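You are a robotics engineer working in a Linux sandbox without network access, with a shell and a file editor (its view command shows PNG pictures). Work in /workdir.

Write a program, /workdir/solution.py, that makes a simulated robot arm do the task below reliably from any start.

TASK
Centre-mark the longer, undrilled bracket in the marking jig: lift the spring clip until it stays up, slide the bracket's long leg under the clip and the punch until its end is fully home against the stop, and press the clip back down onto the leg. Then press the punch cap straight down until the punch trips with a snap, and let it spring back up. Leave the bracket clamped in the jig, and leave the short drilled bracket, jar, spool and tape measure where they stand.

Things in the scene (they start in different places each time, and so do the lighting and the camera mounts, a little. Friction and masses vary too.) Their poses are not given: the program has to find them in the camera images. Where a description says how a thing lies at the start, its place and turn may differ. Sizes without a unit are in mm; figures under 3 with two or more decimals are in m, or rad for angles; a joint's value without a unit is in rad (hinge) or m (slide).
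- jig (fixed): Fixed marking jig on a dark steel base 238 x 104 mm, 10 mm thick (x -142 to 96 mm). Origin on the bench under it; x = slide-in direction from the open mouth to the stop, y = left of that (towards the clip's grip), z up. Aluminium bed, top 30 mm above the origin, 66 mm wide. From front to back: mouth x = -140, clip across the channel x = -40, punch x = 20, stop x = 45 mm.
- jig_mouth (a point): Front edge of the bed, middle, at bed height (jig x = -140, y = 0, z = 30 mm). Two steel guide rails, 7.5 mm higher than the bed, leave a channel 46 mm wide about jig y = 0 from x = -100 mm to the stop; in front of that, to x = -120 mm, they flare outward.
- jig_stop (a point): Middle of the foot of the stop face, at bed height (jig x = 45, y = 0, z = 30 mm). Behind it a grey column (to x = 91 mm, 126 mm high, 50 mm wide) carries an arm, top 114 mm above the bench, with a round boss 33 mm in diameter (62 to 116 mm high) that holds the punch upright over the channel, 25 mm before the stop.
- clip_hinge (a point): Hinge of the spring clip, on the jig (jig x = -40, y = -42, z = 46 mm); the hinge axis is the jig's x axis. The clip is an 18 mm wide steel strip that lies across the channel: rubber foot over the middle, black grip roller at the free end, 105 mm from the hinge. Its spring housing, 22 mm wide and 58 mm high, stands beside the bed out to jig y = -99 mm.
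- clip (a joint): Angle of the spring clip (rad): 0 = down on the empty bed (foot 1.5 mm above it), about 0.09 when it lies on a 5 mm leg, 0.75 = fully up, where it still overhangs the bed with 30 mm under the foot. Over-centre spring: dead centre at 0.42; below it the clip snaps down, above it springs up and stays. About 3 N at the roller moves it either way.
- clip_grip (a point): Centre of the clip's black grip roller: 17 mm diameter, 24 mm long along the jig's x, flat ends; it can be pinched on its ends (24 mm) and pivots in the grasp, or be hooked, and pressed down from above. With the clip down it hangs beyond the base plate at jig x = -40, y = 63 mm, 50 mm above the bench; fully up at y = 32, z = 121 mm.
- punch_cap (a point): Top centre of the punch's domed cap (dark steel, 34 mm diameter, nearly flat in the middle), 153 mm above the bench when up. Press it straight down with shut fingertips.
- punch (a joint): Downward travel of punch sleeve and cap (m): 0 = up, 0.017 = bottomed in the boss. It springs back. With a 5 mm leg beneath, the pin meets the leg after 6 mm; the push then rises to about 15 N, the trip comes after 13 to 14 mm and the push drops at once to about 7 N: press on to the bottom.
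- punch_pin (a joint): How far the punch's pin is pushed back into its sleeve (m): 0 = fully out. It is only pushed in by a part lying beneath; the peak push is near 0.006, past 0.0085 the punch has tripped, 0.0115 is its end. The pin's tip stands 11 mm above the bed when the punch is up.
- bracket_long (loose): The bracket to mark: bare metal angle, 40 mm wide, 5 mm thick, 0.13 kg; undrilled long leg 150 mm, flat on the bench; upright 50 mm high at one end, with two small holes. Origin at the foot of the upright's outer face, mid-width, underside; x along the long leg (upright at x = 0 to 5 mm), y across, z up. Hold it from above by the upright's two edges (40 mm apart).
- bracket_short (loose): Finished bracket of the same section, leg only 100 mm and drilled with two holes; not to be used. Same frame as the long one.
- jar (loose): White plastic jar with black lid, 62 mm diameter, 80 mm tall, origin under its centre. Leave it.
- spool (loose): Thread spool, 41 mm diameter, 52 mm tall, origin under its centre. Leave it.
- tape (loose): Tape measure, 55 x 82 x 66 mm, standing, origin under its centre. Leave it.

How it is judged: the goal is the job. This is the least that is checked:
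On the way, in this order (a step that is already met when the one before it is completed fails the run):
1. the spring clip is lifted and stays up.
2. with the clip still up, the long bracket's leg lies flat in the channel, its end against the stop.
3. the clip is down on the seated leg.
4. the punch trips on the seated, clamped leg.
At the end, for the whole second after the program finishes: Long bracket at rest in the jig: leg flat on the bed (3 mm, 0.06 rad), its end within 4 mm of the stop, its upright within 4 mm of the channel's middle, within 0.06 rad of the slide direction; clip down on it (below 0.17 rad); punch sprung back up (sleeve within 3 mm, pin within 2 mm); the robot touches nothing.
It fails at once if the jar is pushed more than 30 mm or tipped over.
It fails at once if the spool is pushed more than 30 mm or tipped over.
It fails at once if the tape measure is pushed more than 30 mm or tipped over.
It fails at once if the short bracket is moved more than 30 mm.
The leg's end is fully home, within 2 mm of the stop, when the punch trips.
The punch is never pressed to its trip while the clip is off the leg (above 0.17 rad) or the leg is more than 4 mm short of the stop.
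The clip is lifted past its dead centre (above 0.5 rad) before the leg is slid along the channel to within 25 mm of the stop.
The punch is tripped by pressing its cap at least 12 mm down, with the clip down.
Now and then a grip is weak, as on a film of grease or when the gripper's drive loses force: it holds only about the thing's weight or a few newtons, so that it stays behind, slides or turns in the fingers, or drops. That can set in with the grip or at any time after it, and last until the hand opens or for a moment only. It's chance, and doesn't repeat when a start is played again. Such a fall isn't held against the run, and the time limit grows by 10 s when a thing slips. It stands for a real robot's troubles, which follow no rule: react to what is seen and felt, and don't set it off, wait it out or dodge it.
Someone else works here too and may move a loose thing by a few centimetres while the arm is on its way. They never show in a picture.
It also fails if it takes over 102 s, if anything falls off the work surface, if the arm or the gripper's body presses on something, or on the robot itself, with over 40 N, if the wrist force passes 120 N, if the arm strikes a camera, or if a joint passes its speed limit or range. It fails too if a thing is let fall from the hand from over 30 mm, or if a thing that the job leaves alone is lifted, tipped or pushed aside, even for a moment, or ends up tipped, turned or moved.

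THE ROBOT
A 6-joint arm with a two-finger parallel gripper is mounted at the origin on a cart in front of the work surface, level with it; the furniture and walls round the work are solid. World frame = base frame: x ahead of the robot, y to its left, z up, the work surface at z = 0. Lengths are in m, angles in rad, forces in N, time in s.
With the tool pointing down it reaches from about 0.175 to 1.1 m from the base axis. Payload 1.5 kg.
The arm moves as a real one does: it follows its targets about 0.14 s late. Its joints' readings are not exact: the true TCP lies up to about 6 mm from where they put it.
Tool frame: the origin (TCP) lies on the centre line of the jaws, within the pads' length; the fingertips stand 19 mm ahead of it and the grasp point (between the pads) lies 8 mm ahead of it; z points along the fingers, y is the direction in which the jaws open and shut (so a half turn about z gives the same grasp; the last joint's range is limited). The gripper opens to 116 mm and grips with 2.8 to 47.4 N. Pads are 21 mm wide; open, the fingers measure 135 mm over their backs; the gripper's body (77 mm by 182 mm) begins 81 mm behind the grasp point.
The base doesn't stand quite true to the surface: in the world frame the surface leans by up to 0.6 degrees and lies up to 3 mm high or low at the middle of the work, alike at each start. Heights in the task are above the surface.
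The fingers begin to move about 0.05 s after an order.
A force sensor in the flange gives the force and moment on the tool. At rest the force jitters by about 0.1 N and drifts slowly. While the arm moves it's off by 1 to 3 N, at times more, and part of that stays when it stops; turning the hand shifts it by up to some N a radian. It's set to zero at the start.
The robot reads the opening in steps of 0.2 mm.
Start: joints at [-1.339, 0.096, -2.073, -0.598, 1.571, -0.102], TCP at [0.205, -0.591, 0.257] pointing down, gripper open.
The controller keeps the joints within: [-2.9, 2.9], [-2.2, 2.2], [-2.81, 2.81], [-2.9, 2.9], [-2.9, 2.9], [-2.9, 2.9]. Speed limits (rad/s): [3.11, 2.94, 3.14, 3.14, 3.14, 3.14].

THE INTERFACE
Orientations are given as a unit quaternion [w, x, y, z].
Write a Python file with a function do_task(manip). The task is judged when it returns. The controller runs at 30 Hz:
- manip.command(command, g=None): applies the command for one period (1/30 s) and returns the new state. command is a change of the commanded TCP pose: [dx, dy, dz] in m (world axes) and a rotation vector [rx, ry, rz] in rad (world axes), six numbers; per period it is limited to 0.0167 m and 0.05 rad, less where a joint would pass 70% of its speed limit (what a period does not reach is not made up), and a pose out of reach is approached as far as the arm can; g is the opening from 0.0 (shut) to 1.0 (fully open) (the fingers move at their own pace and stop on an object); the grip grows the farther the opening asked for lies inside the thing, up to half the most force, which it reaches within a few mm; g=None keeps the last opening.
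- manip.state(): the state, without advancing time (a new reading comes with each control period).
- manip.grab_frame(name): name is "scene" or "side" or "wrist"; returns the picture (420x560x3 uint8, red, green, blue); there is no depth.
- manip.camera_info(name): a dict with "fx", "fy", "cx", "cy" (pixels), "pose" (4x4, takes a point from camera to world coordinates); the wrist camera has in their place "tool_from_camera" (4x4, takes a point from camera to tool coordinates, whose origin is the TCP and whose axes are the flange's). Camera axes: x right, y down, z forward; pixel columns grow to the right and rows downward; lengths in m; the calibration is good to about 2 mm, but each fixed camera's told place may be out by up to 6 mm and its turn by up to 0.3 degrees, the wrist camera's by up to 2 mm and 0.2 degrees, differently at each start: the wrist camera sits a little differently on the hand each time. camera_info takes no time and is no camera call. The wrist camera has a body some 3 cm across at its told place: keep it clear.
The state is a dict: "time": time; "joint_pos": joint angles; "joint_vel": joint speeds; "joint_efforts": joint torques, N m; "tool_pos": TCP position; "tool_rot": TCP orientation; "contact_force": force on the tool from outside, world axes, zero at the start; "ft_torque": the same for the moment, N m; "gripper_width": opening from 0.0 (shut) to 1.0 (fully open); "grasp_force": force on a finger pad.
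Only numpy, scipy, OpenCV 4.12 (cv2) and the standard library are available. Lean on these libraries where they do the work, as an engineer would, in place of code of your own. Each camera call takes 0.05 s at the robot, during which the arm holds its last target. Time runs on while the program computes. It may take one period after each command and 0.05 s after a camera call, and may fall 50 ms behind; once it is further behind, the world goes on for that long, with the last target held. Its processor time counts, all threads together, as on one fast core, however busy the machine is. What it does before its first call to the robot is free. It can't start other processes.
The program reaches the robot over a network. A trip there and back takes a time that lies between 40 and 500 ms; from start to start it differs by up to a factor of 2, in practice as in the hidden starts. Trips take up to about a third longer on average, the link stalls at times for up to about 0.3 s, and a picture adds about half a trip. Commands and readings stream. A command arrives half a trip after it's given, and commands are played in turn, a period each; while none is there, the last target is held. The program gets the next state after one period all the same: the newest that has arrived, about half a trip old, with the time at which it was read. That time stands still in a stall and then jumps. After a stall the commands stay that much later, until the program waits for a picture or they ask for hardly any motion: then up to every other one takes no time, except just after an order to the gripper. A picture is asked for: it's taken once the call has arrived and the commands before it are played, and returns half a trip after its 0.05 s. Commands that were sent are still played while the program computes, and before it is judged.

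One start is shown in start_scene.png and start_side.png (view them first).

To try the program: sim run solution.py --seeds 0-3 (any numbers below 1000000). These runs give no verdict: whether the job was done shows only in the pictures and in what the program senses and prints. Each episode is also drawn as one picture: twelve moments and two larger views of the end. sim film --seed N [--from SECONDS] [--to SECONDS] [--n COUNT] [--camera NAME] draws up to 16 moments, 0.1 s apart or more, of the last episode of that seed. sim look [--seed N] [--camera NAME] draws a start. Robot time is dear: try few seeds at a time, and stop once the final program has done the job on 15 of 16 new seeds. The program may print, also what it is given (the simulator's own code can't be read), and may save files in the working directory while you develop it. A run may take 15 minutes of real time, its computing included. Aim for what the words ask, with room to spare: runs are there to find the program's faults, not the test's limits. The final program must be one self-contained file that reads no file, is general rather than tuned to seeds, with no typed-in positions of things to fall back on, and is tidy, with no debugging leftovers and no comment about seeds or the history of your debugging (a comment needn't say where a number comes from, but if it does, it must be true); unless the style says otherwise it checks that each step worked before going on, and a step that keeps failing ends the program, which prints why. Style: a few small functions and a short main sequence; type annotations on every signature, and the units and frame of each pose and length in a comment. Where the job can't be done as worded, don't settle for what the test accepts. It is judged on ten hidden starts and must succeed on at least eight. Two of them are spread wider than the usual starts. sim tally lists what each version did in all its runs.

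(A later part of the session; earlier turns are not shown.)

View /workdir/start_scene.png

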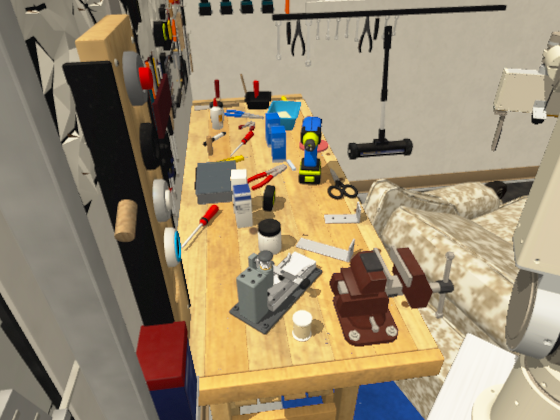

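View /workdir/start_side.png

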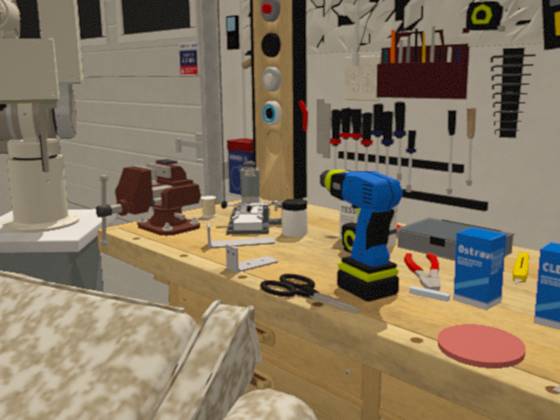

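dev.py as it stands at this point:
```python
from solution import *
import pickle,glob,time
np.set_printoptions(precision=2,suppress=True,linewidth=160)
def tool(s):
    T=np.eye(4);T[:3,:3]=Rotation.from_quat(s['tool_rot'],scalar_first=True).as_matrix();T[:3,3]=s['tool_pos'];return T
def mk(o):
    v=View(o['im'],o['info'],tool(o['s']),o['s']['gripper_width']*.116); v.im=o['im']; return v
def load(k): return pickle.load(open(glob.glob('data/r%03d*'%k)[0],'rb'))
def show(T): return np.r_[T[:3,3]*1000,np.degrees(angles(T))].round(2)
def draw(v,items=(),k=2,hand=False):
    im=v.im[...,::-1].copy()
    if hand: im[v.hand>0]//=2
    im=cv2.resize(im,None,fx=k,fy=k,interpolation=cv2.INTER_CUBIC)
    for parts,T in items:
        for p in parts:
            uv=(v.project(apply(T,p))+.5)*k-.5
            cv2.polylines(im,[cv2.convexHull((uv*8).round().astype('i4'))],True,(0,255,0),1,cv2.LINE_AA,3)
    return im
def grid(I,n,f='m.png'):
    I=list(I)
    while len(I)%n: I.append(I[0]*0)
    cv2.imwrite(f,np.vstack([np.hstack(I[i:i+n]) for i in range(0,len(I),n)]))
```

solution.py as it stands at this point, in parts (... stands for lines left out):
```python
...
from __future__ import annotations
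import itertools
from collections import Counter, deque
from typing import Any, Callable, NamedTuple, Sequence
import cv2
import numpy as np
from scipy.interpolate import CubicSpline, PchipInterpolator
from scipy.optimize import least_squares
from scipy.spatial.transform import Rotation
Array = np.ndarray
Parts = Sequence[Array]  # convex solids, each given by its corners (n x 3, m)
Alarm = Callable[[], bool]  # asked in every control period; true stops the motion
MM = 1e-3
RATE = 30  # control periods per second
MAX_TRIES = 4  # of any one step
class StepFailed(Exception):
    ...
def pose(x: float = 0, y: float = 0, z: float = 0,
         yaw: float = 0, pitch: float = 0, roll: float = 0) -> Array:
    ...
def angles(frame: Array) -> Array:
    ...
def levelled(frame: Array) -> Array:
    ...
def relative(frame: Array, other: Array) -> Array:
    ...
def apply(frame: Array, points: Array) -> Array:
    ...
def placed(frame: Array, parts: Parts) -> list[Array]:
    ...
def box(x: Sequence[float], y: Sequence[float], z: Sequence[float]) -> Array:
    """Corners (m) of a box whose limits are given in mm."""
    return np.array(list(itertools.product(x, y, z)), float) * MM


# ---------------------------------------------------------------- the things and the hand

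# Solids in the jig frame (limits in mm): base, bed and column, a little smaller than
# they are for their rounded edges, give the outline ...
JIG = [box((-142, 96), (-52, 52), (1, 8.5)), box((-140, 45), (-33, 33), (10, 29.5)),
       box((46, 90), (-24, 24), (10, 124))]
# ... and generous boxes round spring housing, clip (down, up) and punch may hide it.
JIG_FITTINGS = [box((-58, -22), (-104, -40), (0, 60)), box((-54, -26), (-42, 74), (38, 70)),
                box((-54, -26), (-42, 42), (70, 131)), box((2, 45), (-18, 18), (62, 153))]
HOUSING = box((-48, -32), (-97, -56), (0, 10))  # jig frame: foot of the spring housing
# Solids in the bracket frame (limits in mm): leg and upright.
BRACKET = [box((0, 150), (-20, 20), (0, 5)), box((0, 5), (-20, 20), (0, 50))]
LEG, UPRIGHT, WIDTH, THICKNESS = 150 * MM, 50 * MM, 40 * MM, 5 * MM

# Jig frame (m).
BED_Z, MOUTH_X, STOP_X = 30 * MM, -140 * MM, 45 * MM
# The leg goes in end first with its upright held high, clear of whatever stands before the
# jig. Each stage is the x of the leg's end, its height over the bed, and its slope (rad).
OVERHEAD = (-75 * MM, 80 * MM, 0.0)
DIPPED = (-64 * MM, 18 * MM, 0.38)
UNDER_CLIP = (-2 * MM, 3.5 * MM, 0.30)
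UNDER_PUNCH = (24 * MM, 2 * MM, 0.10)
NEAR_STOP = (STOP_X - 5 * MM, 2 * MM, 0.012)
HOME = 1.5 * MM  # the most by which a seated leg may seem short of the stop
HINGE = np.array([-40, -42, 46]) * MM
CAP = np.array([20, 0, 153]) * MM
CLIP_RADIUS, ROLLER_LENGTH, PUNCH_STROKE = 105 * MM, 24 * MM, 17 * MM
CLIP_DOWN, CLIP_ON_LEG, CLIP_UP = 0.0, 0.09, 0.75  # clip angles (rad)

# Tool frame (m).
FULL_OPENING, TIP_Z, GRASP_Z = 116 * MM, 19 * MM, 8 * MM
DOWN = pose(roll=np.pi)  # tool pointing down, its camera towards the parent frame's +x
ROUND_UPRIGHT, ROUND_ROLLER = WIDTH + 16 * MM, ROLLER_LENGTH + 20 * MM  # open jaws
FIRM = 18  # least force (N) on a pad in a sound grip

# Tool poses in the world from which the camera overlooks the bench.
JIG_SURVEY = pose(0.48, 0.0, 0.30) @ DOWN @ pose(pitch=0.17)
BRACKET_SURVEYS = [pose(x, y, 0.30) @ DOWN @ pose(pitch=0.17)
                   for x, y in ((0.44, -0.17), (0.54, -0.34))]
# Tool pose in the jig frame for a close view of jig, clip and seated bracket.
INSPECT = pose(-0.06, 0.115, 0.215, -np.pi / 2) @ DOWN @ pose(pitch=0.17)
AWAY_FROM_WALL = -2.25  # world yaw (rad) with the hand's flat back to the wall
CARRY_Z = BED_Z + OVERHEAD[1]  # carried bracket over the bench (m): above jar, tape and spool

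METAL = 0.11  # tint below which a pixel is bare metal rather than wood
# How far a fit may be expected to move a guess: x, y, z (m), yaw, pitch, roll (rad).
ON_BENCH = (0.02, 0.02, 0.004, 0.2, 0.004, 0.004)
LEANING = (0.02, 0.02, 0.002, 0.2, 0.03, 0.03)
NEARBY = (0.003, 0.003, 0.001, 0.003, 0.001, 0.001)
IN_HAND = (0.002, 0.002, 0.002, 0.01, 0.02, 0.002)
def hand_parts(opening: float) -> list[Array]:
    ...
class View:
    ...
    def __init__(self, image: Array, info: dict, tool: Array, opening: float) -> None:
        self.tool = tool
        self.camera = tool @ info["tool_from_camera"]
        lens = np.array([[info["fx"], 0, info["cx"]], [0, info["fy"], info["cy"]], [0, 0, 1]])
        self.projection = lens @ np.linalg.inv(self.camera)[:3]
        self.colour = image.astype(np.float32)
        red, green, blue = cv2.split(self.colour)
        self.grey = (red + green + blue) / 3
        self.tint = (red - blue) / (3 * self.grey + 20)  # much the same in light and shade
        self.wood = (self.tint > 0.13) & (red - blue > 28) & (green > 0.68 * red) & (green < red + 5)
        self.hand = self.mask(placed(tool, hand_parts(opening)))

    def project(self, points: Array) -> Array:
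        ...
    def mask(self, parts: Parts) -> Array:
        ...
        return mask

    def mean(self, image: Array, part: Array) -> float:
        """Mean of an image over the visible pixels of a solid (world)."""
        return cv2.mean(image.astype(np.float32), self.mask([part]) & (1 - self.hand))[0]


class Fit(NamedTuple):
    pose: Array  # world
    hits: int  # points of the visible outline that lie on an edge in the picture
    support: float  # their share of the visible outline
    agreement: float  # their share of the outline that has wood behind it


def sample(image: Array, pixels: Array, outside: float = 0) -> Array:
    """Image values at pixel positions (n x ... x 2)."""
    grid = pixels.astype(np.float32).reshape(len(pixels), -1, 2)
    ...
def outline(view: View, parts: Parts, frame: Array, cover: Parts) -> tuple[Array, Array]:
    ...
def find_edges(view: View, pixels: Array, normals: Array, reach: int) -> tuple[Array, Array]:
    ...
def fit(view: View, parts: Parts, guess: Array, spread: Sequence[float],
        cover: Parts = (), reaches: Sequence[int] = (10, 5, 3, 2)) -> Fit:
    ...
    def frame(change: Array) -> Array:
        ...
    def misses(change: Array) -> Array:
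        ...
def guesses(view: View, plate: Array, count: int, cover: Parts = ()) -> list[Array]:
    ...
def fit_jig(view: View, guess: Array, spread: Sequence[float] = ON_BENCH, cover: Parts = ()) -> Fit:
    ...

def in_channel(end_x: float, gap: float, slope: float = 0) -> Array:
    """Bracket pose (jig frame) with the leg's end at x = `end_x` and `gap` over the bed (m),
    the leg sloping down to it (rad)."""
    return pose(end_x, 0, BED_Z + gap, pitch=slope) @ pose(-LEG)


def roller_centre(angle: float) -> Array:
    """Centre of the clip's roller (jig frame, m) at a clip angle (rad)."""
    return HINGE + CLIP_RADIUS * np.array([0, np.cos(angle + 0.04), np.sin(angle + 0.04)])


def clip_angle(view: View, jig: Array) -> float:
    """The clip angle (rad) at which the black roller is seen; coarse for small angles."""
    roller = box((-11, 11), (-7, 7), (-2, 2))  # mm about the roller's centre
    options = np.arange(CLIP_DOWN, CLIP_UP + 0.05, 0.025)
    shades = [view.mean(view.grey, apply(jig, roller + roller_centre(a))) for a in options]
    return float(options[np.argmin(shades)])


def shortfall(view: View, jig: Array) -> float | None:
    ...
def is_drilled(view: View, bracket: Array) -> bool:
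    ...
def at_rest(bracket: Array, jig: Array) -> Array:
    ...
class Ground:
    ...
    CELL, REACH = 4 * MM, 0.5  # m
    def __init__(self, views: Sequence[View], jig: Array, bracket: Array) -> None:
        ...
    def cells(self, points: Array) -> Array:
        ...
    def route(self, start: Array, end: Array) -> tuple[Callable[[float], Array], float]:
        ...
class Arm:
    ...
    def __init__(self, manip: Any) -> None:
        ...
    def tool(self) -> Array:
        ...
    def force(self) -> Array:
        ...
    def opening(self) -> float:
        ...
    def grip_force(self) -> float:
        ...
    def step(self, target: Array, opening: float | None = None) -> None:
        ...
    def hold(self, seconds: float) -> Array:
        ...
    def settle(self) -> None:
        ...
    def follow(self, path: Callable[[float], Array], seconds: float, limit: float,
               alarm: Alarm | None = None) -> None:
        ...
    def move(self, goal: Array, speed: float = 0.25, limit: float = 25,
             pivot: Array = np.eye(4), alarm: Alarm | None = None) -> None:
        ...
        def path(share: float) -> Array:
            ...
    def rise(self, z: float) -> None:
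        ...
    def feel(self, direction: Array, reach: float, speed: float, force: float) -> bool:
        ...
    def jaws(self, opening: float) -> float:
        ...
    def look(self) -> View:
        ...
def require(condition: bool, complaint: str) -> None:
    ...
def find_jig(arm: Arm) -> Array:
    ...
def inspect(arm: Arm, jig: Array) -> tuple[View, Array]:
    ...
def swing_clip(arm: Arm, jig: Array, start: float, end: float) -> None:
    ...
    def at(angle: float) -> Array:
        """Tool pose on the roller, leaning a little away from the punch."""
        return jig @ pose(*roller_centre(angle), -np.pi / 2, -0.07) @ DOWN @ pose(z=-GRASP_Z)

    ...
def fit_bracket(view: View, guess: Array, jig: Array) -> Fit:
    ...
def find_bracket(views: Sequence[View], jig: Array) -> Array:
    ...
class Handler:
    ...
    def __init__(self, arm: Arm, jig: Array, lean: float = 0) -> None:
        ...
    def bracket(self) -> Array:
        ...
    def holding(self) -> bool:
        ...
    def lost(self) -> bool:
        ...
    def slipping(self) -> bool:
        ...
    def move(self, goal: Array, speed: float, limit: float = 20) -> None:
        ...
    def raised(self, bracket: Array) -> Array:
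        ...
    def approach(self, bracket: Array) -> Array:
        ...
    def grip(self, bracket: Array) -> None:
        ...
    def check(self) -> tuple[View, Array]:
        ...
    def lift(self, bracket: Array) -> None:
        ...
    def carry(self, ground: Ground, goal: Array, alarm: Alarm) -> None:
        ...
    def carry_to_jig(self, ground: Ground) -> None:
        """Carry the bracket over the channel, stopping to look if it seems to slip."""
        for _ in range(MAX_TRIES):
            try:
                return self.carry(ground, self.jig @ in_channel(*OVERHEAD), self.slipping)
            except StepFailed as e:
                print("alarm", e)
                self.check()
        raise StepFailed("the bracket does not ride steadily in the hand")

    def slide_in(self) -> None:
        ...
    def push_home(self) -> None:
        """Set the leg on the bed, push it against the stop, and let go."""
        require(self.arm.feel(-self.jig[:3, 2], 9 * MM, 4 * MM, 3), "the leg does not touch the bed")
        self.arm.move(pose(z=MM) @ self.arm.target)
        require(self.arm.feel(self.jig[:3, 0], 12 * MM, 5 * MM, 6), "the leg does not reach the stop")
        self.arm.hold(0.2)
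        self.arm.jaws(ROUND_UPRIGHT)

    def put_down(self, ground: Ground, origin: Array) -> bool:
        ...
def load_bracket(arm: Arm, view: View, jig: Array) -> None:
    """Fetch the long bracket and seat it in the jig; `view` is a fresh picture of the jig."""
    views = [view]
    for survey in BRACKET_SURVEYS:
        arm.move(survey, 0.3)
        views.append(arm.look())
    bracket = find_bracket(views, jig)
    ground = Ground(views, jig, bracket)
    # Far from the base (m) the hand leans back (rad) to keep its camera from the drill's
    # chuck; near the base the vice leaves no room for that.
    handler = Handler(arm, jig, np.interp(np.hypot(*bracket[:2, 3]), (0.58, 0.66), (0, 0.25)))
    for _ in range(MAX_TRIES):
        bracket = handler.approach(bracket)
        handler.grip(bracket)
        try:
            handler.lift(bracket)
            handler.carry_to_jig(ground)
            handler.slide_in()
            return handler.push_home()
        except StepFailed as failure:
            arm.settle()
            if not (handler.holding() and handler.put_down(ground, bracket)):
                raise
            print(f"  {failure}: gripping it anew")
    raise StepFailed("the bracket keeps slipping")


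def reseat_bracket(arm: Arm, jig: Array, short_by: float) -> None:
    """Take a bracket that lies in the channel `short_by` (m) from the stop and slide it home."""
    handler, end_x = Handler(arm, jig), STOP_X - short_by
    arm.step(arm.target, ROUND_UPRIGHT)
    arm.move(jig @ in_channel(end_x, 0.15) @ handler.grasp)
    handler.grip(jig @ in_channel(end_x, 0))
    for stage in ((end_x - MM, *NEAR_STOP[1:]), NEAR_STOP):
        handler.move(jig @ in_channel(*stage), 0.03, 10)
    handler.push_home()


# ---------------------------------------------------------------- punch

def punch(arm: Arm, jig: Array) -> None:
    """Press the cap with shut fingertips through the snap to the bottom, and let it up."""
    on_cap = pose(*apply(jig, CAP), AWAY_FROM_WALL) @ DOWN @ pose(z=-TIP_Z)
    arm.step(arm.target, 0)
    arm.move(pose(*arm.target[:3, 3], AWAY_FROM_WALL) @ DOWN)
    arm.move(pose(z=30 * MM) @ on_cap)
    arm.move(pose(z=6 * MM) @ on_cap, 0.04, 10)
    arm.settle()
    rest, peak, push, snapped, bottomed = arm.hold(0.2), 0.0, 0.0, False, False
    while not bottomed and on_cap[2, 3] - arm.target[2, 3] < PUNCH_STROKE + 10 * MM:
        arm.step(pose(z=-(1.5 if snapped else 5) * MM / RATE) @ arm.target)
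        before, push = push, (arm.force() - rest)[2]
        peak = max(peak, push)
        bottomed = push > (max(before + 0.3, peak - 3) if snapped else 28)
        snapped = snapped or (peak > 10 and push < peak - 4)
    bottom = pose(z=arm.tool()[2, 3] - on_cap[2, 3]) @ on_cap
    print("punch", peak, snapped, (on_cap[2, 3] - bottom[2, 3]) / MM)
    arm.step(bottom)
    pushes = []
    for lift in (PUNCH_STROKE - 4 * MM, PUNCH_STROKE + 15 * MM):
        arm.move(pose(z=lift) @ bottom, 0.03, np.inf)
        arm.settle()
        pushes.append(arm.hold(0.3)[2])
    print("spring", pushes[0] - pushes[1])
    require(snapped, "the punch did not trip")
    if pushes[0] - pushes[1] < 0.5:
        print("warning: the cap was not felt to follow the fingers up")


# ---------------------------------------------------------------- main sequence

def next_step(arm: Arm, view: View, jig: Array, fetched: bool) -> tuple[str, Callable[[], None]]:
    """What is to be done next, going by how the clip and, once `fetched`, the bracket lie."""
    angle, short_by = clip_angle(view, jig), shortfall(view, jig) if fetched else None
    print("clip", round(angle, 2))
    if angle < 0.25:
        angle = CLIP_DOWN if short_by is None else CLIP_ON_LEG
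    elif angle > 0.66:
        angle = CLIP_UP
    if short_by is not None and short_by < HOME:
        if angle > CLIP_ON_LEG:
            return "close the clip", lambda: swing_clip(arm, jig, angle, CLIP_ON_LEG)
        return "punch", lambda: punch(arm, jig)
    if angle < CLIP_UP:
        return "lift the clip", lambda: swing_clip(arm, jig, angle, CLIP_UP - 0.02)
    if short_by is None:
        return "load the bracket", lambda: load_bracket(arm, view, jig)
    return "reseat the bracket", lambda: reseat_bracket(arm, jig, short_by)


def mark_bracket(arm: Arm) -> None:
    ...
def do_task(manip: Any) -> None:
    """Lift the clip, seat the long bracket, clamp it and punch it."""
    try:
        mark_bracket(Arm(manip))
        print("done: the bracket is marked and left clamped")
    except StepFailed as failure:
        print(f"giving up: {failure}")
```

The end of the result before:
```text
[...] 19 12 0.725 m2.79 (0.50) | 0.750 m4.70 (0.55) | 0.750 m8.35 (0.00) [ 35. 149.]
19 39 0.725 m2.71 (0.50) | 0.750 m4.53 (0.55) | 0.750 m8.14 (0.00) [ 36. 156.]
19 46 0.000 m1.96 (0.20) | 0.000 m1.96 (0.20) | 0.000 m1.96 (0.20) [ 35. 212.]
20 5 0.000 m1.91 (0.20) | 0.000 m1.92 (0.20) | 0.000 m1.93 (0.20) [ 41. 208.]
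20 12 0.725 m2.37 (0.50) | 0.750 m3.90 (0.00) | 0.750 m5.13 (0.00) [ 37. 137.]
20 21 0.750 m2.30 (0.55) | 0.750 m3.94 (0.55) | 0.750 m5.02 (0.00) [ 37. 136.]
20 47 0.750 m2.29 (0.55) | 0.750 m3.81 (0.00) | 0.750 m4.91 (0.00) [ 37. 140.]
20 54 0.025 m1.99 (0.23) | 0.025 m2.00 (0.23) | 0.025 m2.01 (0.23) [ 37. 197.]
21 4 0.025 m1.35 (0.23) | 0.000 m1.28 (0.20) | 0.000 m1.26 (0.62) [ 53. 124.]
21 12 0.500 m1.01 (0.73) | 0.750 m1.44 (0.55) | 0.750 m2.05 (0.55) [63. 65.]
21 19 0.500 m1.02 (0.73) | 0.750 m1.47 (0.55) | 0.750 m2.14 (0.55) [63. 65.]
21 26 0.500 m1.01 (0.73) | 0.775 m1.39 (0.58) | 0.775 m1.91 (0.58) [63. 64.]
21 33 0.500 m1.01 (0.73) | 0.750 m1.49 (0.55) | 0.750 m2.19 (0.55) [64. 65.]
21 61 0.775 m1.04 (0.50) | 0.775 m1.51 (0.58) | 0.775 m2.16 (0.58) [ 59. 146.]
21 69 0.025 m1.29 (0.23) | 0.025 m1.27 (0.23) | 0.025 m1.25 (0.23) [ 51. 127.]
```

```bash
cd /workdir && cat > t23.py <<'E'
from dev import *
for k in range(9,22):
    fr,log=load(k)
    import itertools
    segs=[(w,list(g)) for w,g in itertools.groupby(log,key=lambda l:l[0])]
    h=[np.mean([l[2]['contact_force'][2] for l in g]) for w,g in segs if w.endswith('punch/hold/step')]
    s=[g for w,g in segs if w.endswith('slide_in/follow/step')]
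    txt=''
    for g in s:
        F=np.array([l[2]['contact_force'] for l in g]); txt+=' slide dF %s'%np.abs(F-F[0]).max(0)
    print(k,np.round(h,1),txt)
E
python3 t23.py
```

View /workdir/pics/film_23_22.png

```text
9 [ 0.2  6.7 -0.5] 
10 [ 0.   6.8 -0.3] 
11 [ 0.2  6.8 -0.4] 
12 [ 0.5  7.  -0. ] 
13 [ 0.3  7.5 -0. ] 
14 [] 
15 [ 0.4  6.9 -0.1] 
16 [ 0.4  6.7 -0.3] 
17 [ 0.3  7.1 -0.3] 
18 [ 0.3  6.8 -0.2] 
19 [ 0.3  6.8 -0.1]  slide dF [1.3  0.67 1.07]
20 [ 0.2  6.9 -0.1]  slide dF [0.92 1.   0.86]
21 [ 0.5  6.8 -0.4]  slide dF [1.35 1.05 0.9 ]
```

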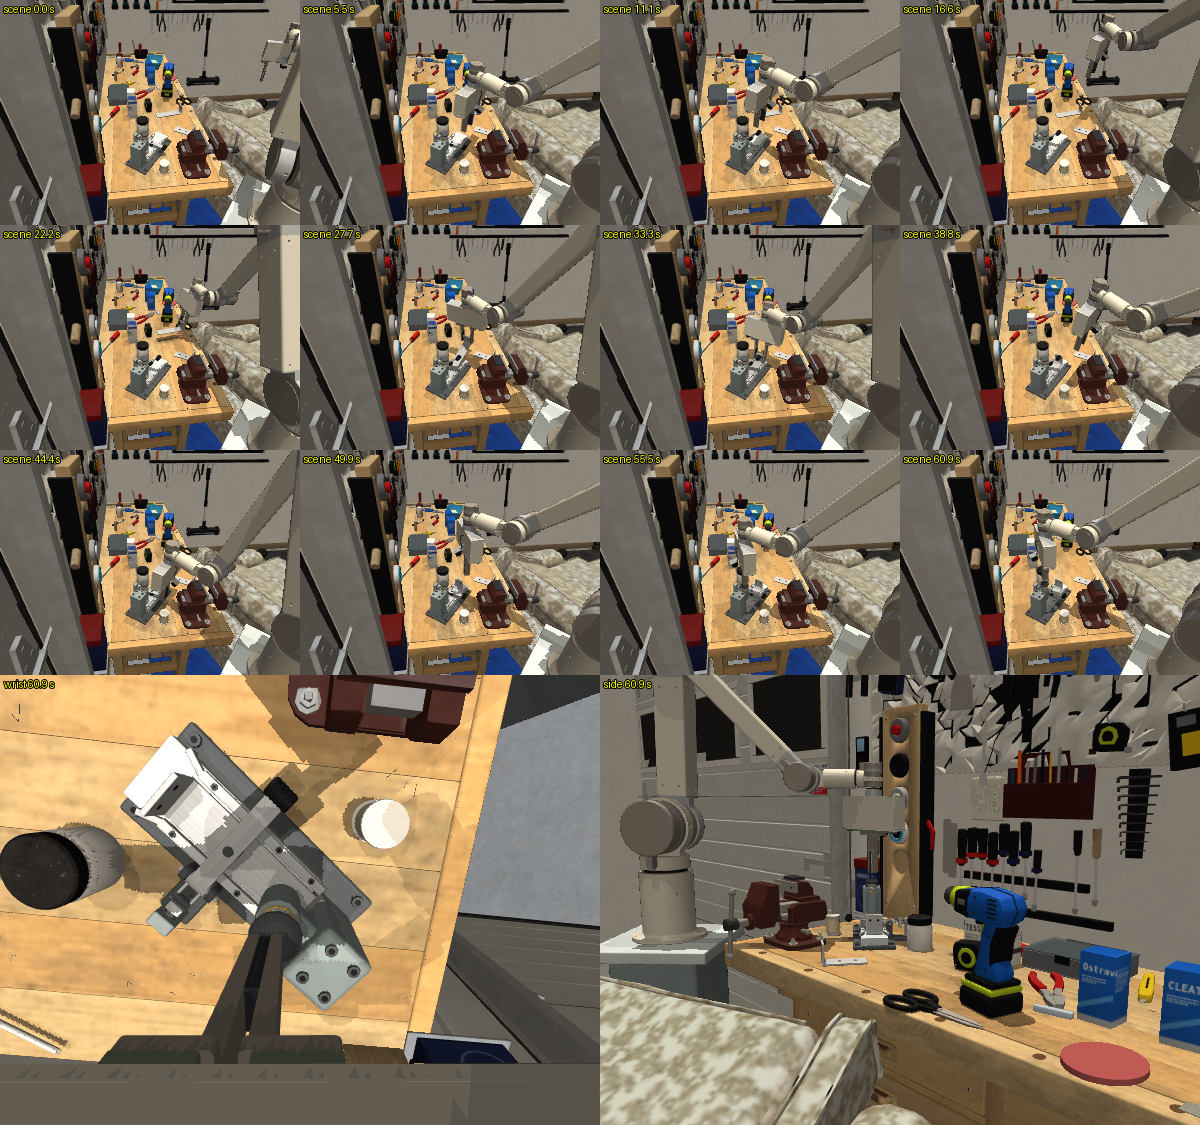

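```bash
cd /workdir && cp solution.py v4.py && python3 - <<'E'
import re
s=open('solution.py').read()
def rep(a,b):
    global s
    assert s.count(a)==1,(a,s.count(a)); s=s.replace(a,b)
s=re.sub(r'^ *print\("(channel|clip|found|close|held|jig|alarm|punch|spring)",.*\n','',s,flags=re.M)
rep("except StepFailed as e:","except StepFailed:")
rep('''    """The clip angle (rad) at which the black roller is seen; coarse for small angles."""
    roller = box((-11, 11), (-7, 7), (-2, 2))  # mm about the roller's centre
    options = np.arange(CLIP_DOWN, CLIP_UP + 0.05, 0.025)
    shades = [view.mean(view.grey, apply(jig, roller + roller_centre(a))) for a in options]
    return float(options[np.argmin(shades)])
''','''    """The clip angle (rad) at which a dark roller is seen at the end of a bright strip;
    coarse for small angles."""
    def shade(angle: float) -> float:
        roller, strip = (view.mean(view.grey, apply(jig @ clip_frame(angle), part))
                         for part in (ROLLER, STRIP))
        return roller / np.sqrt(strip + 1)

    return float(min(np.arange(CLIP_DOWN, CLIP_UP + 0.05, 0.025), key=shade))
''')
rep('''def roller_centre(angle: float) -> Array:
    """Centre of the clip's roller (jig frame, m) at a clip angle (rad)."""
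    return HINGE + CLIP_RADIUS * np.array([0, np.cos(angle + 0.04), np.sin(angle + 0.04)])
''','''def clip_frame(angle: float) -> Array:
    """Pose (jig frame) on the hinge, its y through the roller, at a clip angle (rad)."""
    return pose(*HINGE, roll=angle + 0.04)
''')
rep('''        return jig @ pose(*roller_centre(angle), -np.pi / 2, -0.07) @ DOWN @ pose(z=-GRASP_Z)
''','''        roller = apply(clip_frame(angle), np.array([0, CLIP_RADIUS, 0]))  # jig frame (m)
        return jig @ pose(*roller, -np.pi / 2, -0.07) @ DOWN @ pose(z=-GRASP_Z)
''')
rep('''# Solids in the bracket frame (limits in mm): leg and upright.
''','''# Solids in the clip frame (limits in mm): the roller's core and the strip just before it.
ROLLER, STRIP = box((-11, 11), (98, 112), (-2, 2)), box((-6, 6), (72, 90), (0,))
# Solids in the bracket frame (limits in mm): leg and upright.
''')
rep("LEG, UPRIGHT, WIDTH, THICKNESS = 150 * MM, 50 * MM, 40 * MM, 5 * MM\n","LEG, UPRIGHT, WIDTH, THICKNESS = 150 * MM, 50 * MM, 40 * MM, 5 * MM  # bracket's sizes (m)\n")
rep('''HINGE = np.array([-40, -42, 46]) * MM
CAP = np.array([20, 0, 153]) * MM
CLIP_RADIUS, ROLLER_LENGTH, PUNCH_STROKE = 105 * MM, 24 * MM, 17 * MM
''','''HINGE = np.array([-40, -42, 46]) * MM  # the clip's hinge, jig frame (m)
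CAP = np.array([20, 0, 153]) * MM  # top of the punch's cap, jig frame (m)
CLIP_RADIUS, ROLLER_LENGTH, PUNCH_STROKE = 105 * MM, 24 * MM, 17 * MM  # m
''')
rep("HOME = 1.5 * MM  # the most by which a seated leg may seem short of the stop","HOME = 1.5 * MM  # the most (m) by which a seated leg may seem short of the stop")
rep("ROLLER_LENGTH + 20 * MM  # open jaws","ROLLER_LENGTH + 20 * MM  # open jaws (m)")
rep('''# Tool poses in the world from''','''# Tool poses in the world (m, rad) from''')
rep("# Tool pose in the jig frame for","# Tool pose in the jig frame (m, rad) for")
a=s.index("def punch(arm"); b=s.index("# ---------------------------------------------------------------- main sequence")
s=s[:a]+'''def press_punch(arm: Arm, jig: Array) -> None:
    """Press the cap with shut fingertips through the snap to the bottom, and let it most of
    the way up again."""
    on_cap = pose(*apply(jig, CAP), AWAY_FROM_WALL) @ DOWN @ pose(z=-TIP_Z)  # tool pose (world)
    arm.step(arm.target, 0)
    arm.move(pose(*arm.target[:3, 3], AWAY_FROM_WALL) @ DOWN)
    arm.move(pose(z=30 * MM) @ on_cap)
    arm.move(pose(z=6 * MM) @ on_cap, 0.04, 10)
    arm.settle()
    rest, peak, push, snapped, bottomed = arm.hold(0.2), 0.0, 0.0, False, False
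    while not bottomed and on_cap[2, 3] - arm.target[2, 3] < PUNCH_STROKE + 10 * MM:
        arm.step(pose(z=-(1.5 if snapped else 5) * MM / RATE) @ arm.target)
        before, push = push, (arm.force() - rest)[2]
        peak = max(peak, push)
        bottomed = push > (max(before + 0.3, peak - 3) if snapped else 28)
        snapped = snapped or (peak > 10 and push < peak - 4)
    arm.step(pose(z=arm.tool()[2, 3] - on_cap[2, 3]) @ on_cap)
    arm.move(pose(z=PUNCH_STROKE - 4 * MM) @ arm.target, 0.03, np.inf)
    arm.settle()
    require(snapped, "the punch did not trip")


def release_punch(arm: Arm) -> None:
    """Lift the fingertips clear of the cap, which must have followed them up so far."""
    pressing = arm.hold(0.3)[2]
    arm.move(pose(z=20 * MM) @ arm.target, 0.03, np.inf)
    arm.settle()
    require(pressing - arm.hold(0.3)[2] > 1, "the punch did not spring back")


'''+s[b:]
rep("lambda: punch(arm, jig)","lambda: press_punch(arm, jig)")
rep('''    try:
        mark_bracket(Arm(manip))
''','''    arm = Arm(manip)
    try:
        mark_bracket(arm)
        release_punch(arm)
''')
open('solution.py','w').write(s)
E
grep -n "print" solution.py; awk 'length>100{print FILENAME": "FNR": "length}' solution.py; python3 -m pyflakes solution.py; python3 - <<'E'
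import ast,re
s=open('/workdir/solution.py').read(); t=ast.parse(s)
for n in ast.walk(t):
    if isinstance(n,ast.FunctionDef):
        if n.returns is None or any(a.annotation is None and a.arg!='self' for a in n.args.args): print('unannot',n.name)
        if len(re.findall(r'\b'+n.name+r'\b',s))<2: print('unused',n.name)
for w in set(re.findall(r'\b[A-Z][A-Z_]{2,}\b',s)):
    if len(re.findall(r'\b'+w+r'\b',s))<2: print('unused',w)
E
python3 - <<'E'
import sys; sys.path.insert(0,'/workdir')
import os; os.chdir('/workdir')
from dev import *
out=pickle.load(open('insp.pk','rb'))
print([round(clip_angle(mk(f),j),2) for k,f,j in out])
E
sim run --help; sim tally
```

```text
740:            print(f"  {failure}: gripping it anew")
815:        print(name)
823:            print(f"  {trouble}")
834:        print("done: the bracket is marked and left clamped")
836:        print(f"giving up: {failure}")
solution.py: 152: 101
solution.py: 694: 101
solution.py: 696: 102
unused do_task
unused MORPH_CLOSE
unused INTER_LINEAR
unused BORDER_CONSTANT
unused TCP
[0.03, 0.75, 0.75, 0.03, 0.0, 0.75, 0.75, 0.0, 0.0, 0.75, 0.75, 0.0, 0.0, 0.48, 0.75, 0.75, 0.75, 0.75, 0.05, 0.0, 0.73, 0.73, 0.08, 0.03, 0.75, 0.73, 0.03, 0.03, 0.73, 0.73, 0.73, 0.05, 0.03, 0.75, 0.73, 0.73, 0.73, 0.0, 0.0, 0.75, 0.75, 0.75, 0.08, 0.0, 0.75, 0.75, 0.05, 0.03, 0.75, 0.73, 0.0, 0.03, 0.73, 0.73, 0.0, 0.0, 0.73, 0.75, 0.75, 0.75, 0.03, 0.0, 0.75, 0.75, 0.75, 0.75, 0.75, 0.0, 0.75, 0.73, 0.75, 0.05, 0.0, 0.75, 0.75, 0.75, 0.0, 0.03, 0.75, 0.75, 0.75, 0.75, 0.75, 0.03, 0.0, 0.03, 0.75, 0.75, 0.05, 0.0, 0.75, 0.75, 0.0, 0.0, 0.75, 0.75, 0.75, 0.03, 0.0, 0.75, 0.75, 0.78, 0.75, 0.78, 0.03]
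usage: sim run [-h] [--seeds SEEDS] [--film] program

positional arguments:
  program

options:
  -h, --help     show this help message and exit
  --seeds SEEDS
  --film
versions 1-1: 1 runs
version 2, probe1.py: 1 runs, on seeds 1; peak wrist force 1 N, highest fall 0 mm, largest shift of a thing to be left alone 0 mm
version 3, rec.py: 1 runs, on seeds 1; peak wrist force 48 N, highest fall 0 mm, largest shift of a thing to be left alone 0 mm
version 4, rec.py: 3 runs, on seeds 2-4; peak wrist force 34 N, highest fall 0 mm, largest shift of a thing to be left alone 0 mm
version 5, rec.py: 5 runs, on seeds 10-14; peak wrist force 45 N, highest fall 28 mm, largest shift of a thing to be left alone 98 mm
version 6, rec.py: 3 runs, on seeds 2,11,14; peak wrist force 28 N, highest fall 0 mm, largest shift of a thing to be left alone 0 mm
version 7, rec.py: 1 runs, on seeds 15; peak wrist force 25 N, highest fall 126 mm, largest shift of a thing to be left alone 0 mm
version 8, rec.py: 1 runs, on seeds 16; peak wrist force 96 N, highest fall 31 mm, largest shift of a thing to be left alone 0 mm
version 9, rec.py: 1 runs, on seeds 17; peak wrist force 24 N, highest fall 60 mm, largest shift of a thing to be left alone 0 mm
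version 10, rec.py: 1 runs, on seeds 16; peak wrist force 27 N, highest fall 39 mm, largest shift of a thing to be left alone 0 mm
version 11, rec.py: 1 runs, on seeds 18; peak wrist force 44 N, highest fall 36 mm, largest shift of a thing to be left alone 1 mm
version 12, rec.py: 1 runs, on seeds 19; peak wrist force 21 N, highest fall 0 mm, largest shift of a thing to be left alone 0 mm
version 13, rec.py: 3 runs, on seeds 18,22,49; peak wrist force 42 N, highest fall 0 mm, largest shift of a thing to be left alone 0 mm
The program as it stands hasn't run.
```

```bash
cd /workdir && python3 - <<'E'
s=open('solution.py').read()
def rep(a,b):
    global s
    assert s.count(a)==1,(a,s.count(a)); s=s.replace(a,b)
rep("        self.wood = (self.tint > 0.13) & (red - blue > 28) & (green > 0.68 * red) & (green < red + 5)\n",
"        orange = (green > 0.68 * red) & (green < red + 5)\n        self.wood = orange & (self.tint > 0.13) & (red - blue > 28)\n")
rep('''        require(self.arm.feel(-self.jig[:3, 2], 9 * MM, 4 * MM, 3), "the leg does not touch the bed")
''','''        down, inward = -self.jig[:3, 2], self.jig[:3, 0]  # world directions
        require(self.arm.feel(down, 9 * MM, 4 * MM, 3), "the leg does not touch the bed")
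''')
rep("self.arm.feel(self.jig[:3, 0], 12","self.arm.feel(inward, 12")
rep("            return handler.push_home()\n","            handler.push_home()\n            return\n")
rep("                return self.carry(ground, self.jig @ in_channel(*OVERHEAD), self.slipping)\n","                self.carry(ground, self.jig @ in_channel(*OVERHEAD), self.slipping)\n                return\n")
rep('''class Fit(NamedTuple):
''','''class Fit(NamedTuple):
    """A model's fitted pose and how well the picture bears it out."""

''')
open('solution.py','w').write(s)
E
python3 -m pyflakes solution.py; sim run solution.py --seeds 100-103
```

```text
seed 100: ran (61.38 s, 1.74 s of it while the program computed)
  peaks (forces smoothed over 0.04 s; joint_speed as a share of its limit): {'wrist_N': 22.67, 'joint_speed': 0.42}
  printed:
    lift the clip
    load the bracket
    close the clip
    punch
    done: the bracket is marked and left clamped
seed 101: ran (64.33 s, 2.07 s of it while the program computed)
  peaks (forces smoothed over 0.04 s; joint_speed as a share of its limit): {'wrist_N': 24.31, 'joint_speed': 0.43}
  printed:
    lift the clip
    load the bracket
    close the clip
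    punch
    done: the bracket is marked and left clamped
seed 102: ran (75.23 s, 3.12 s of it while the program computed)
  peaks (forces smoothed over 0.04 s; joint_speed as a share of its limit): {'wrist_N': 25.28, 'joint_speed': 0.44}; upsets: ['bracket_long was moved 26 mm at 16.8 s']
  printed:
    lift the clip
    load the bracket
      the bracket is no longer where it was
    load the bracket
    close the clip
    punch
    done: the bracket is marked and left clamped
seed 103: ran (69.78 s, 2.67 s of it while the program computed)
  peaks (forces smoothed over 0.04 s; joint_speed as a share of its limit): {'wrist_N': 28.68, 'joint_speed': 0.41}; upsets: ['bracket_long was moved 18 mm at 16.5 s']
  printed:
    lift the clip
    load the bracket
      the bracket is no longer where it was
    load the bracket
    close the clip
    punch
    done: the bracket is marked and left clamped
seed 100 drawn, picture: /workdir/pics/film_27_100.png
seed 101 drawn, picture: /workdir/pics/film_27_101.png
seed 102 drawn, picture: /workdir/pics/film_27_102.png
seed 103 drawn, picture: /workdir/pics/film_27_103.png
4 run
```

View /workdir/pics/film_27_100.png

View /workdir/pics/film_27_101.png

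View /workdir/pics/film_27_102.png

View /workdir/pics/film_27_103.png

```bash
cd /workdir && sim tally | tail -2
```

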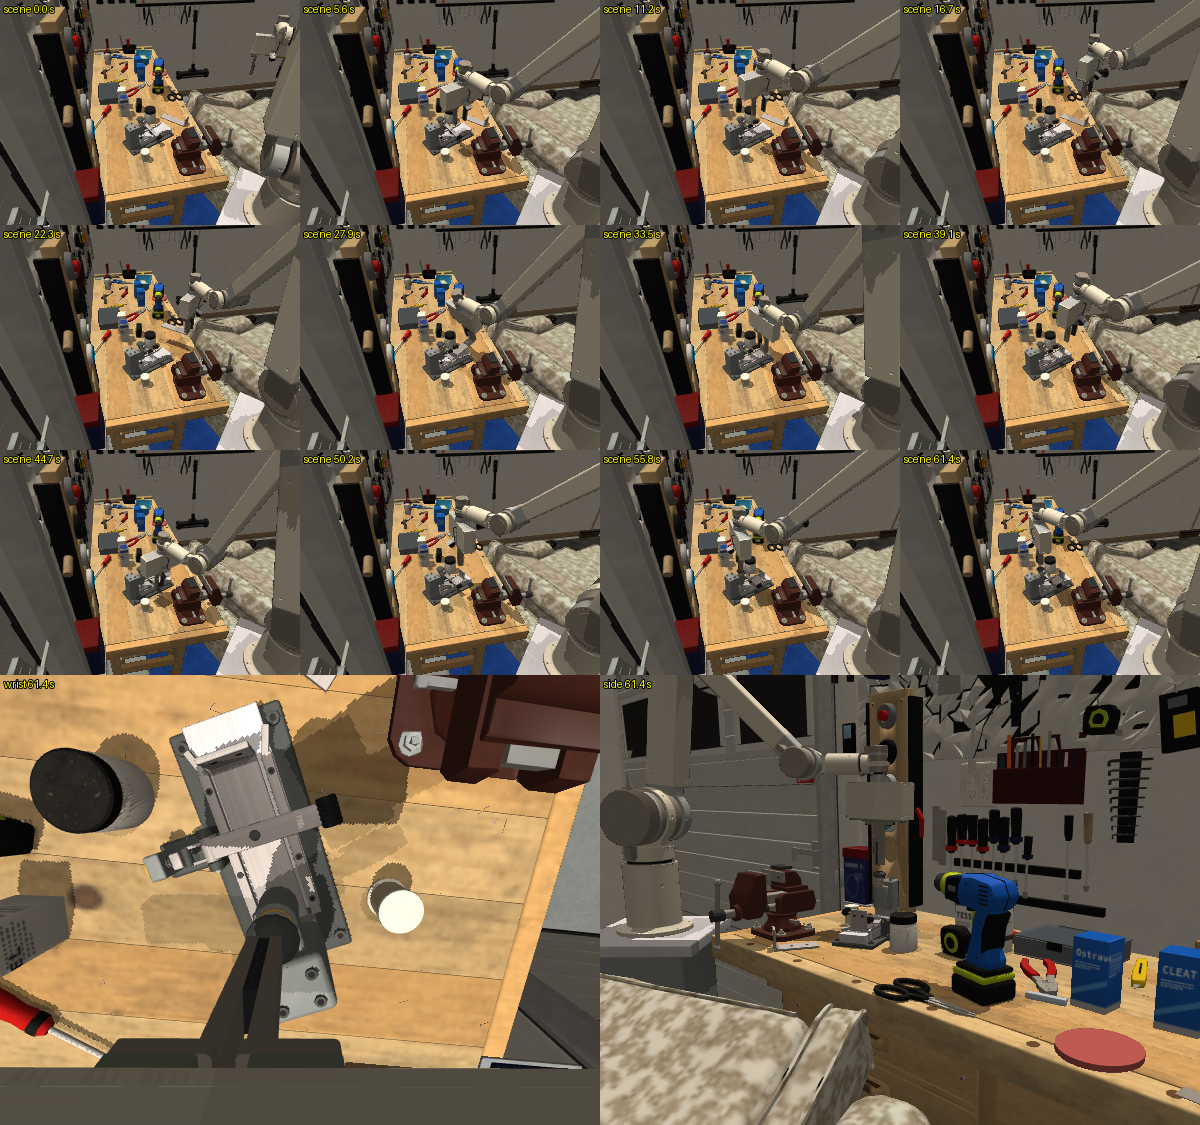

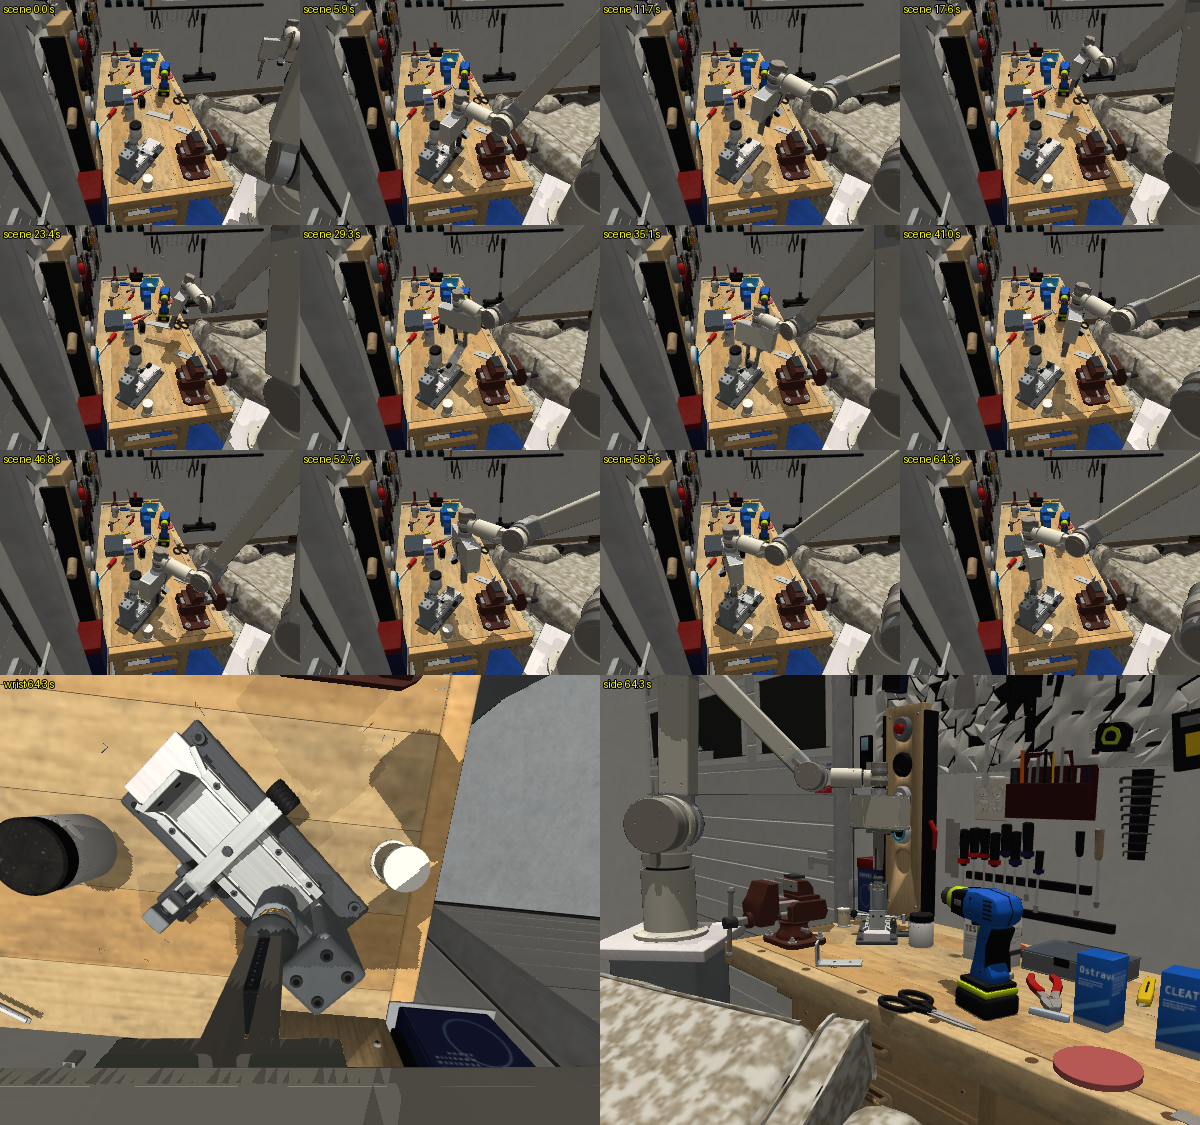

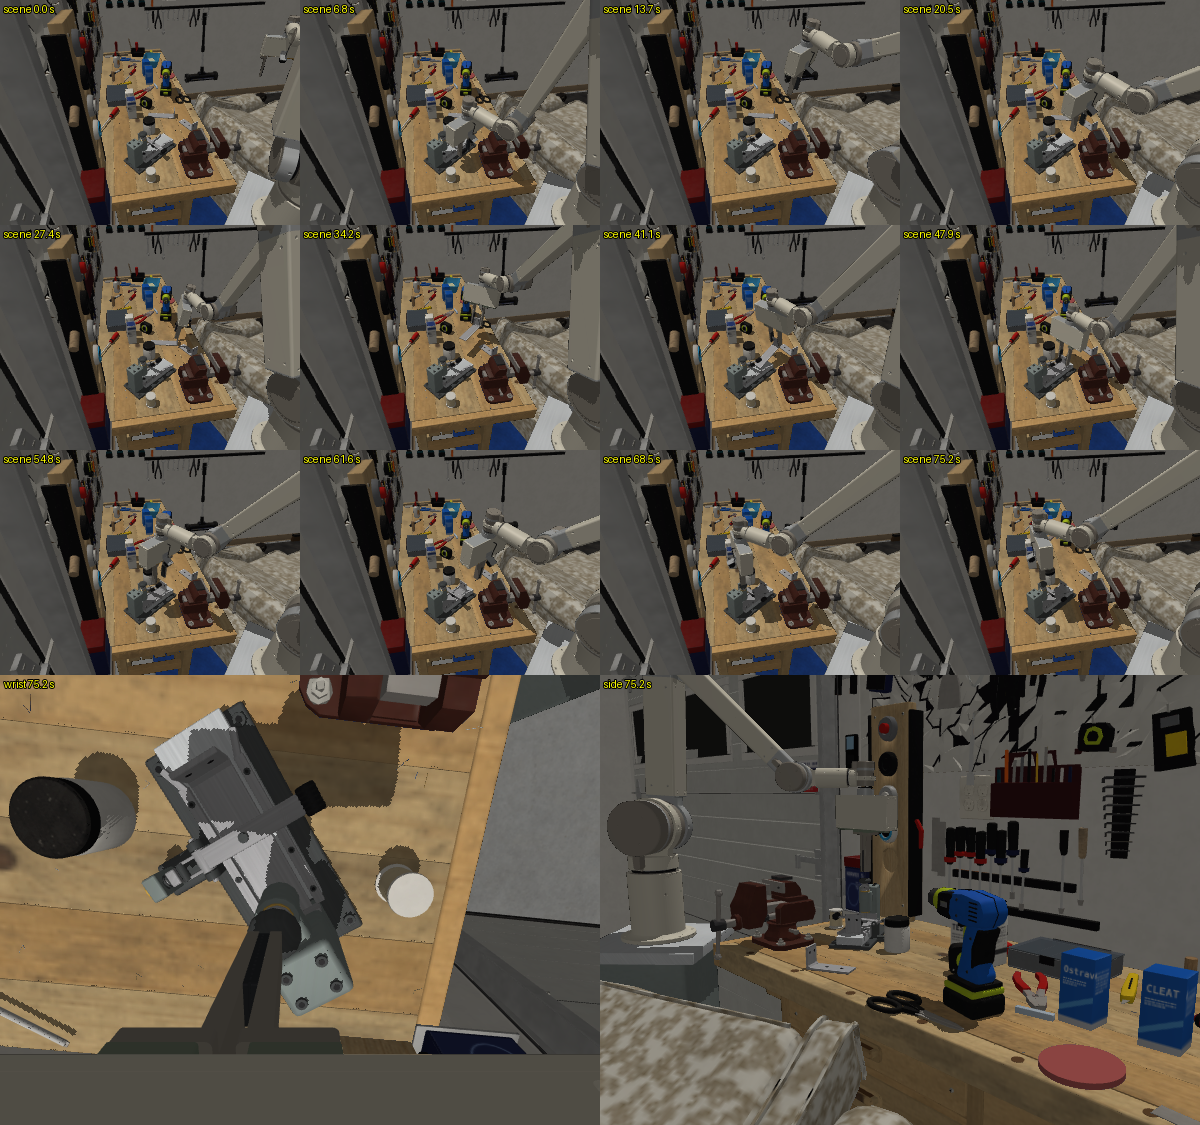

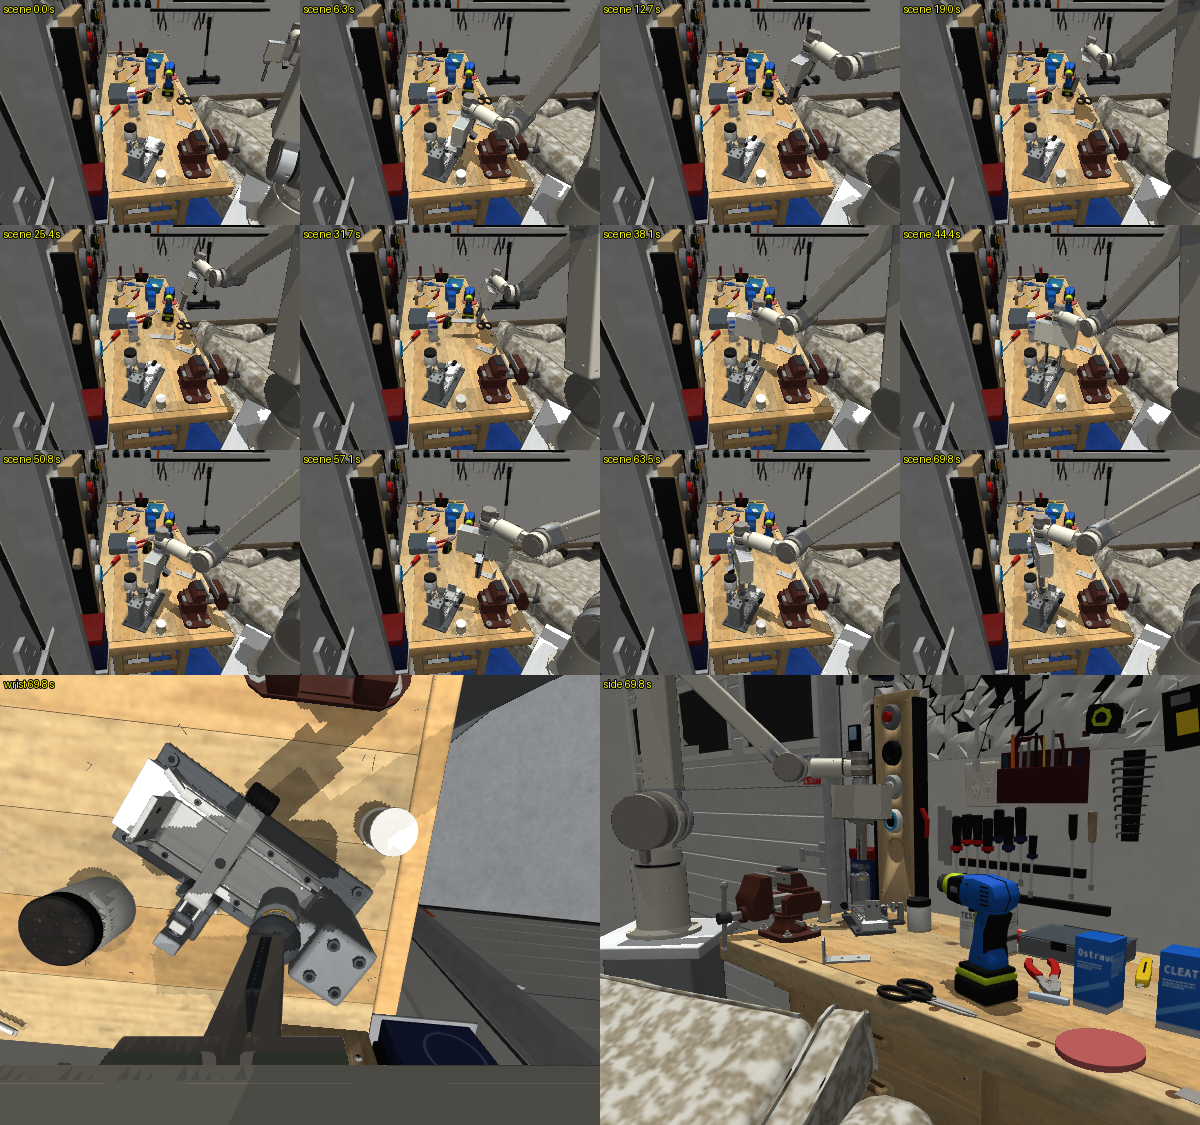

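```text
version 13, rec.py: 3 runs, on seeds 18,22,49; peak wrist force 42 N, highest fall 0 mm, largest shift of a thing to be left alone 0 mm
version 14, solution.py as it stands: 4 runs, on seeds 100-103; peak wrist force 29 N, highest fall 0 mm, largest shift of a thing to be left alone 0 mm
```

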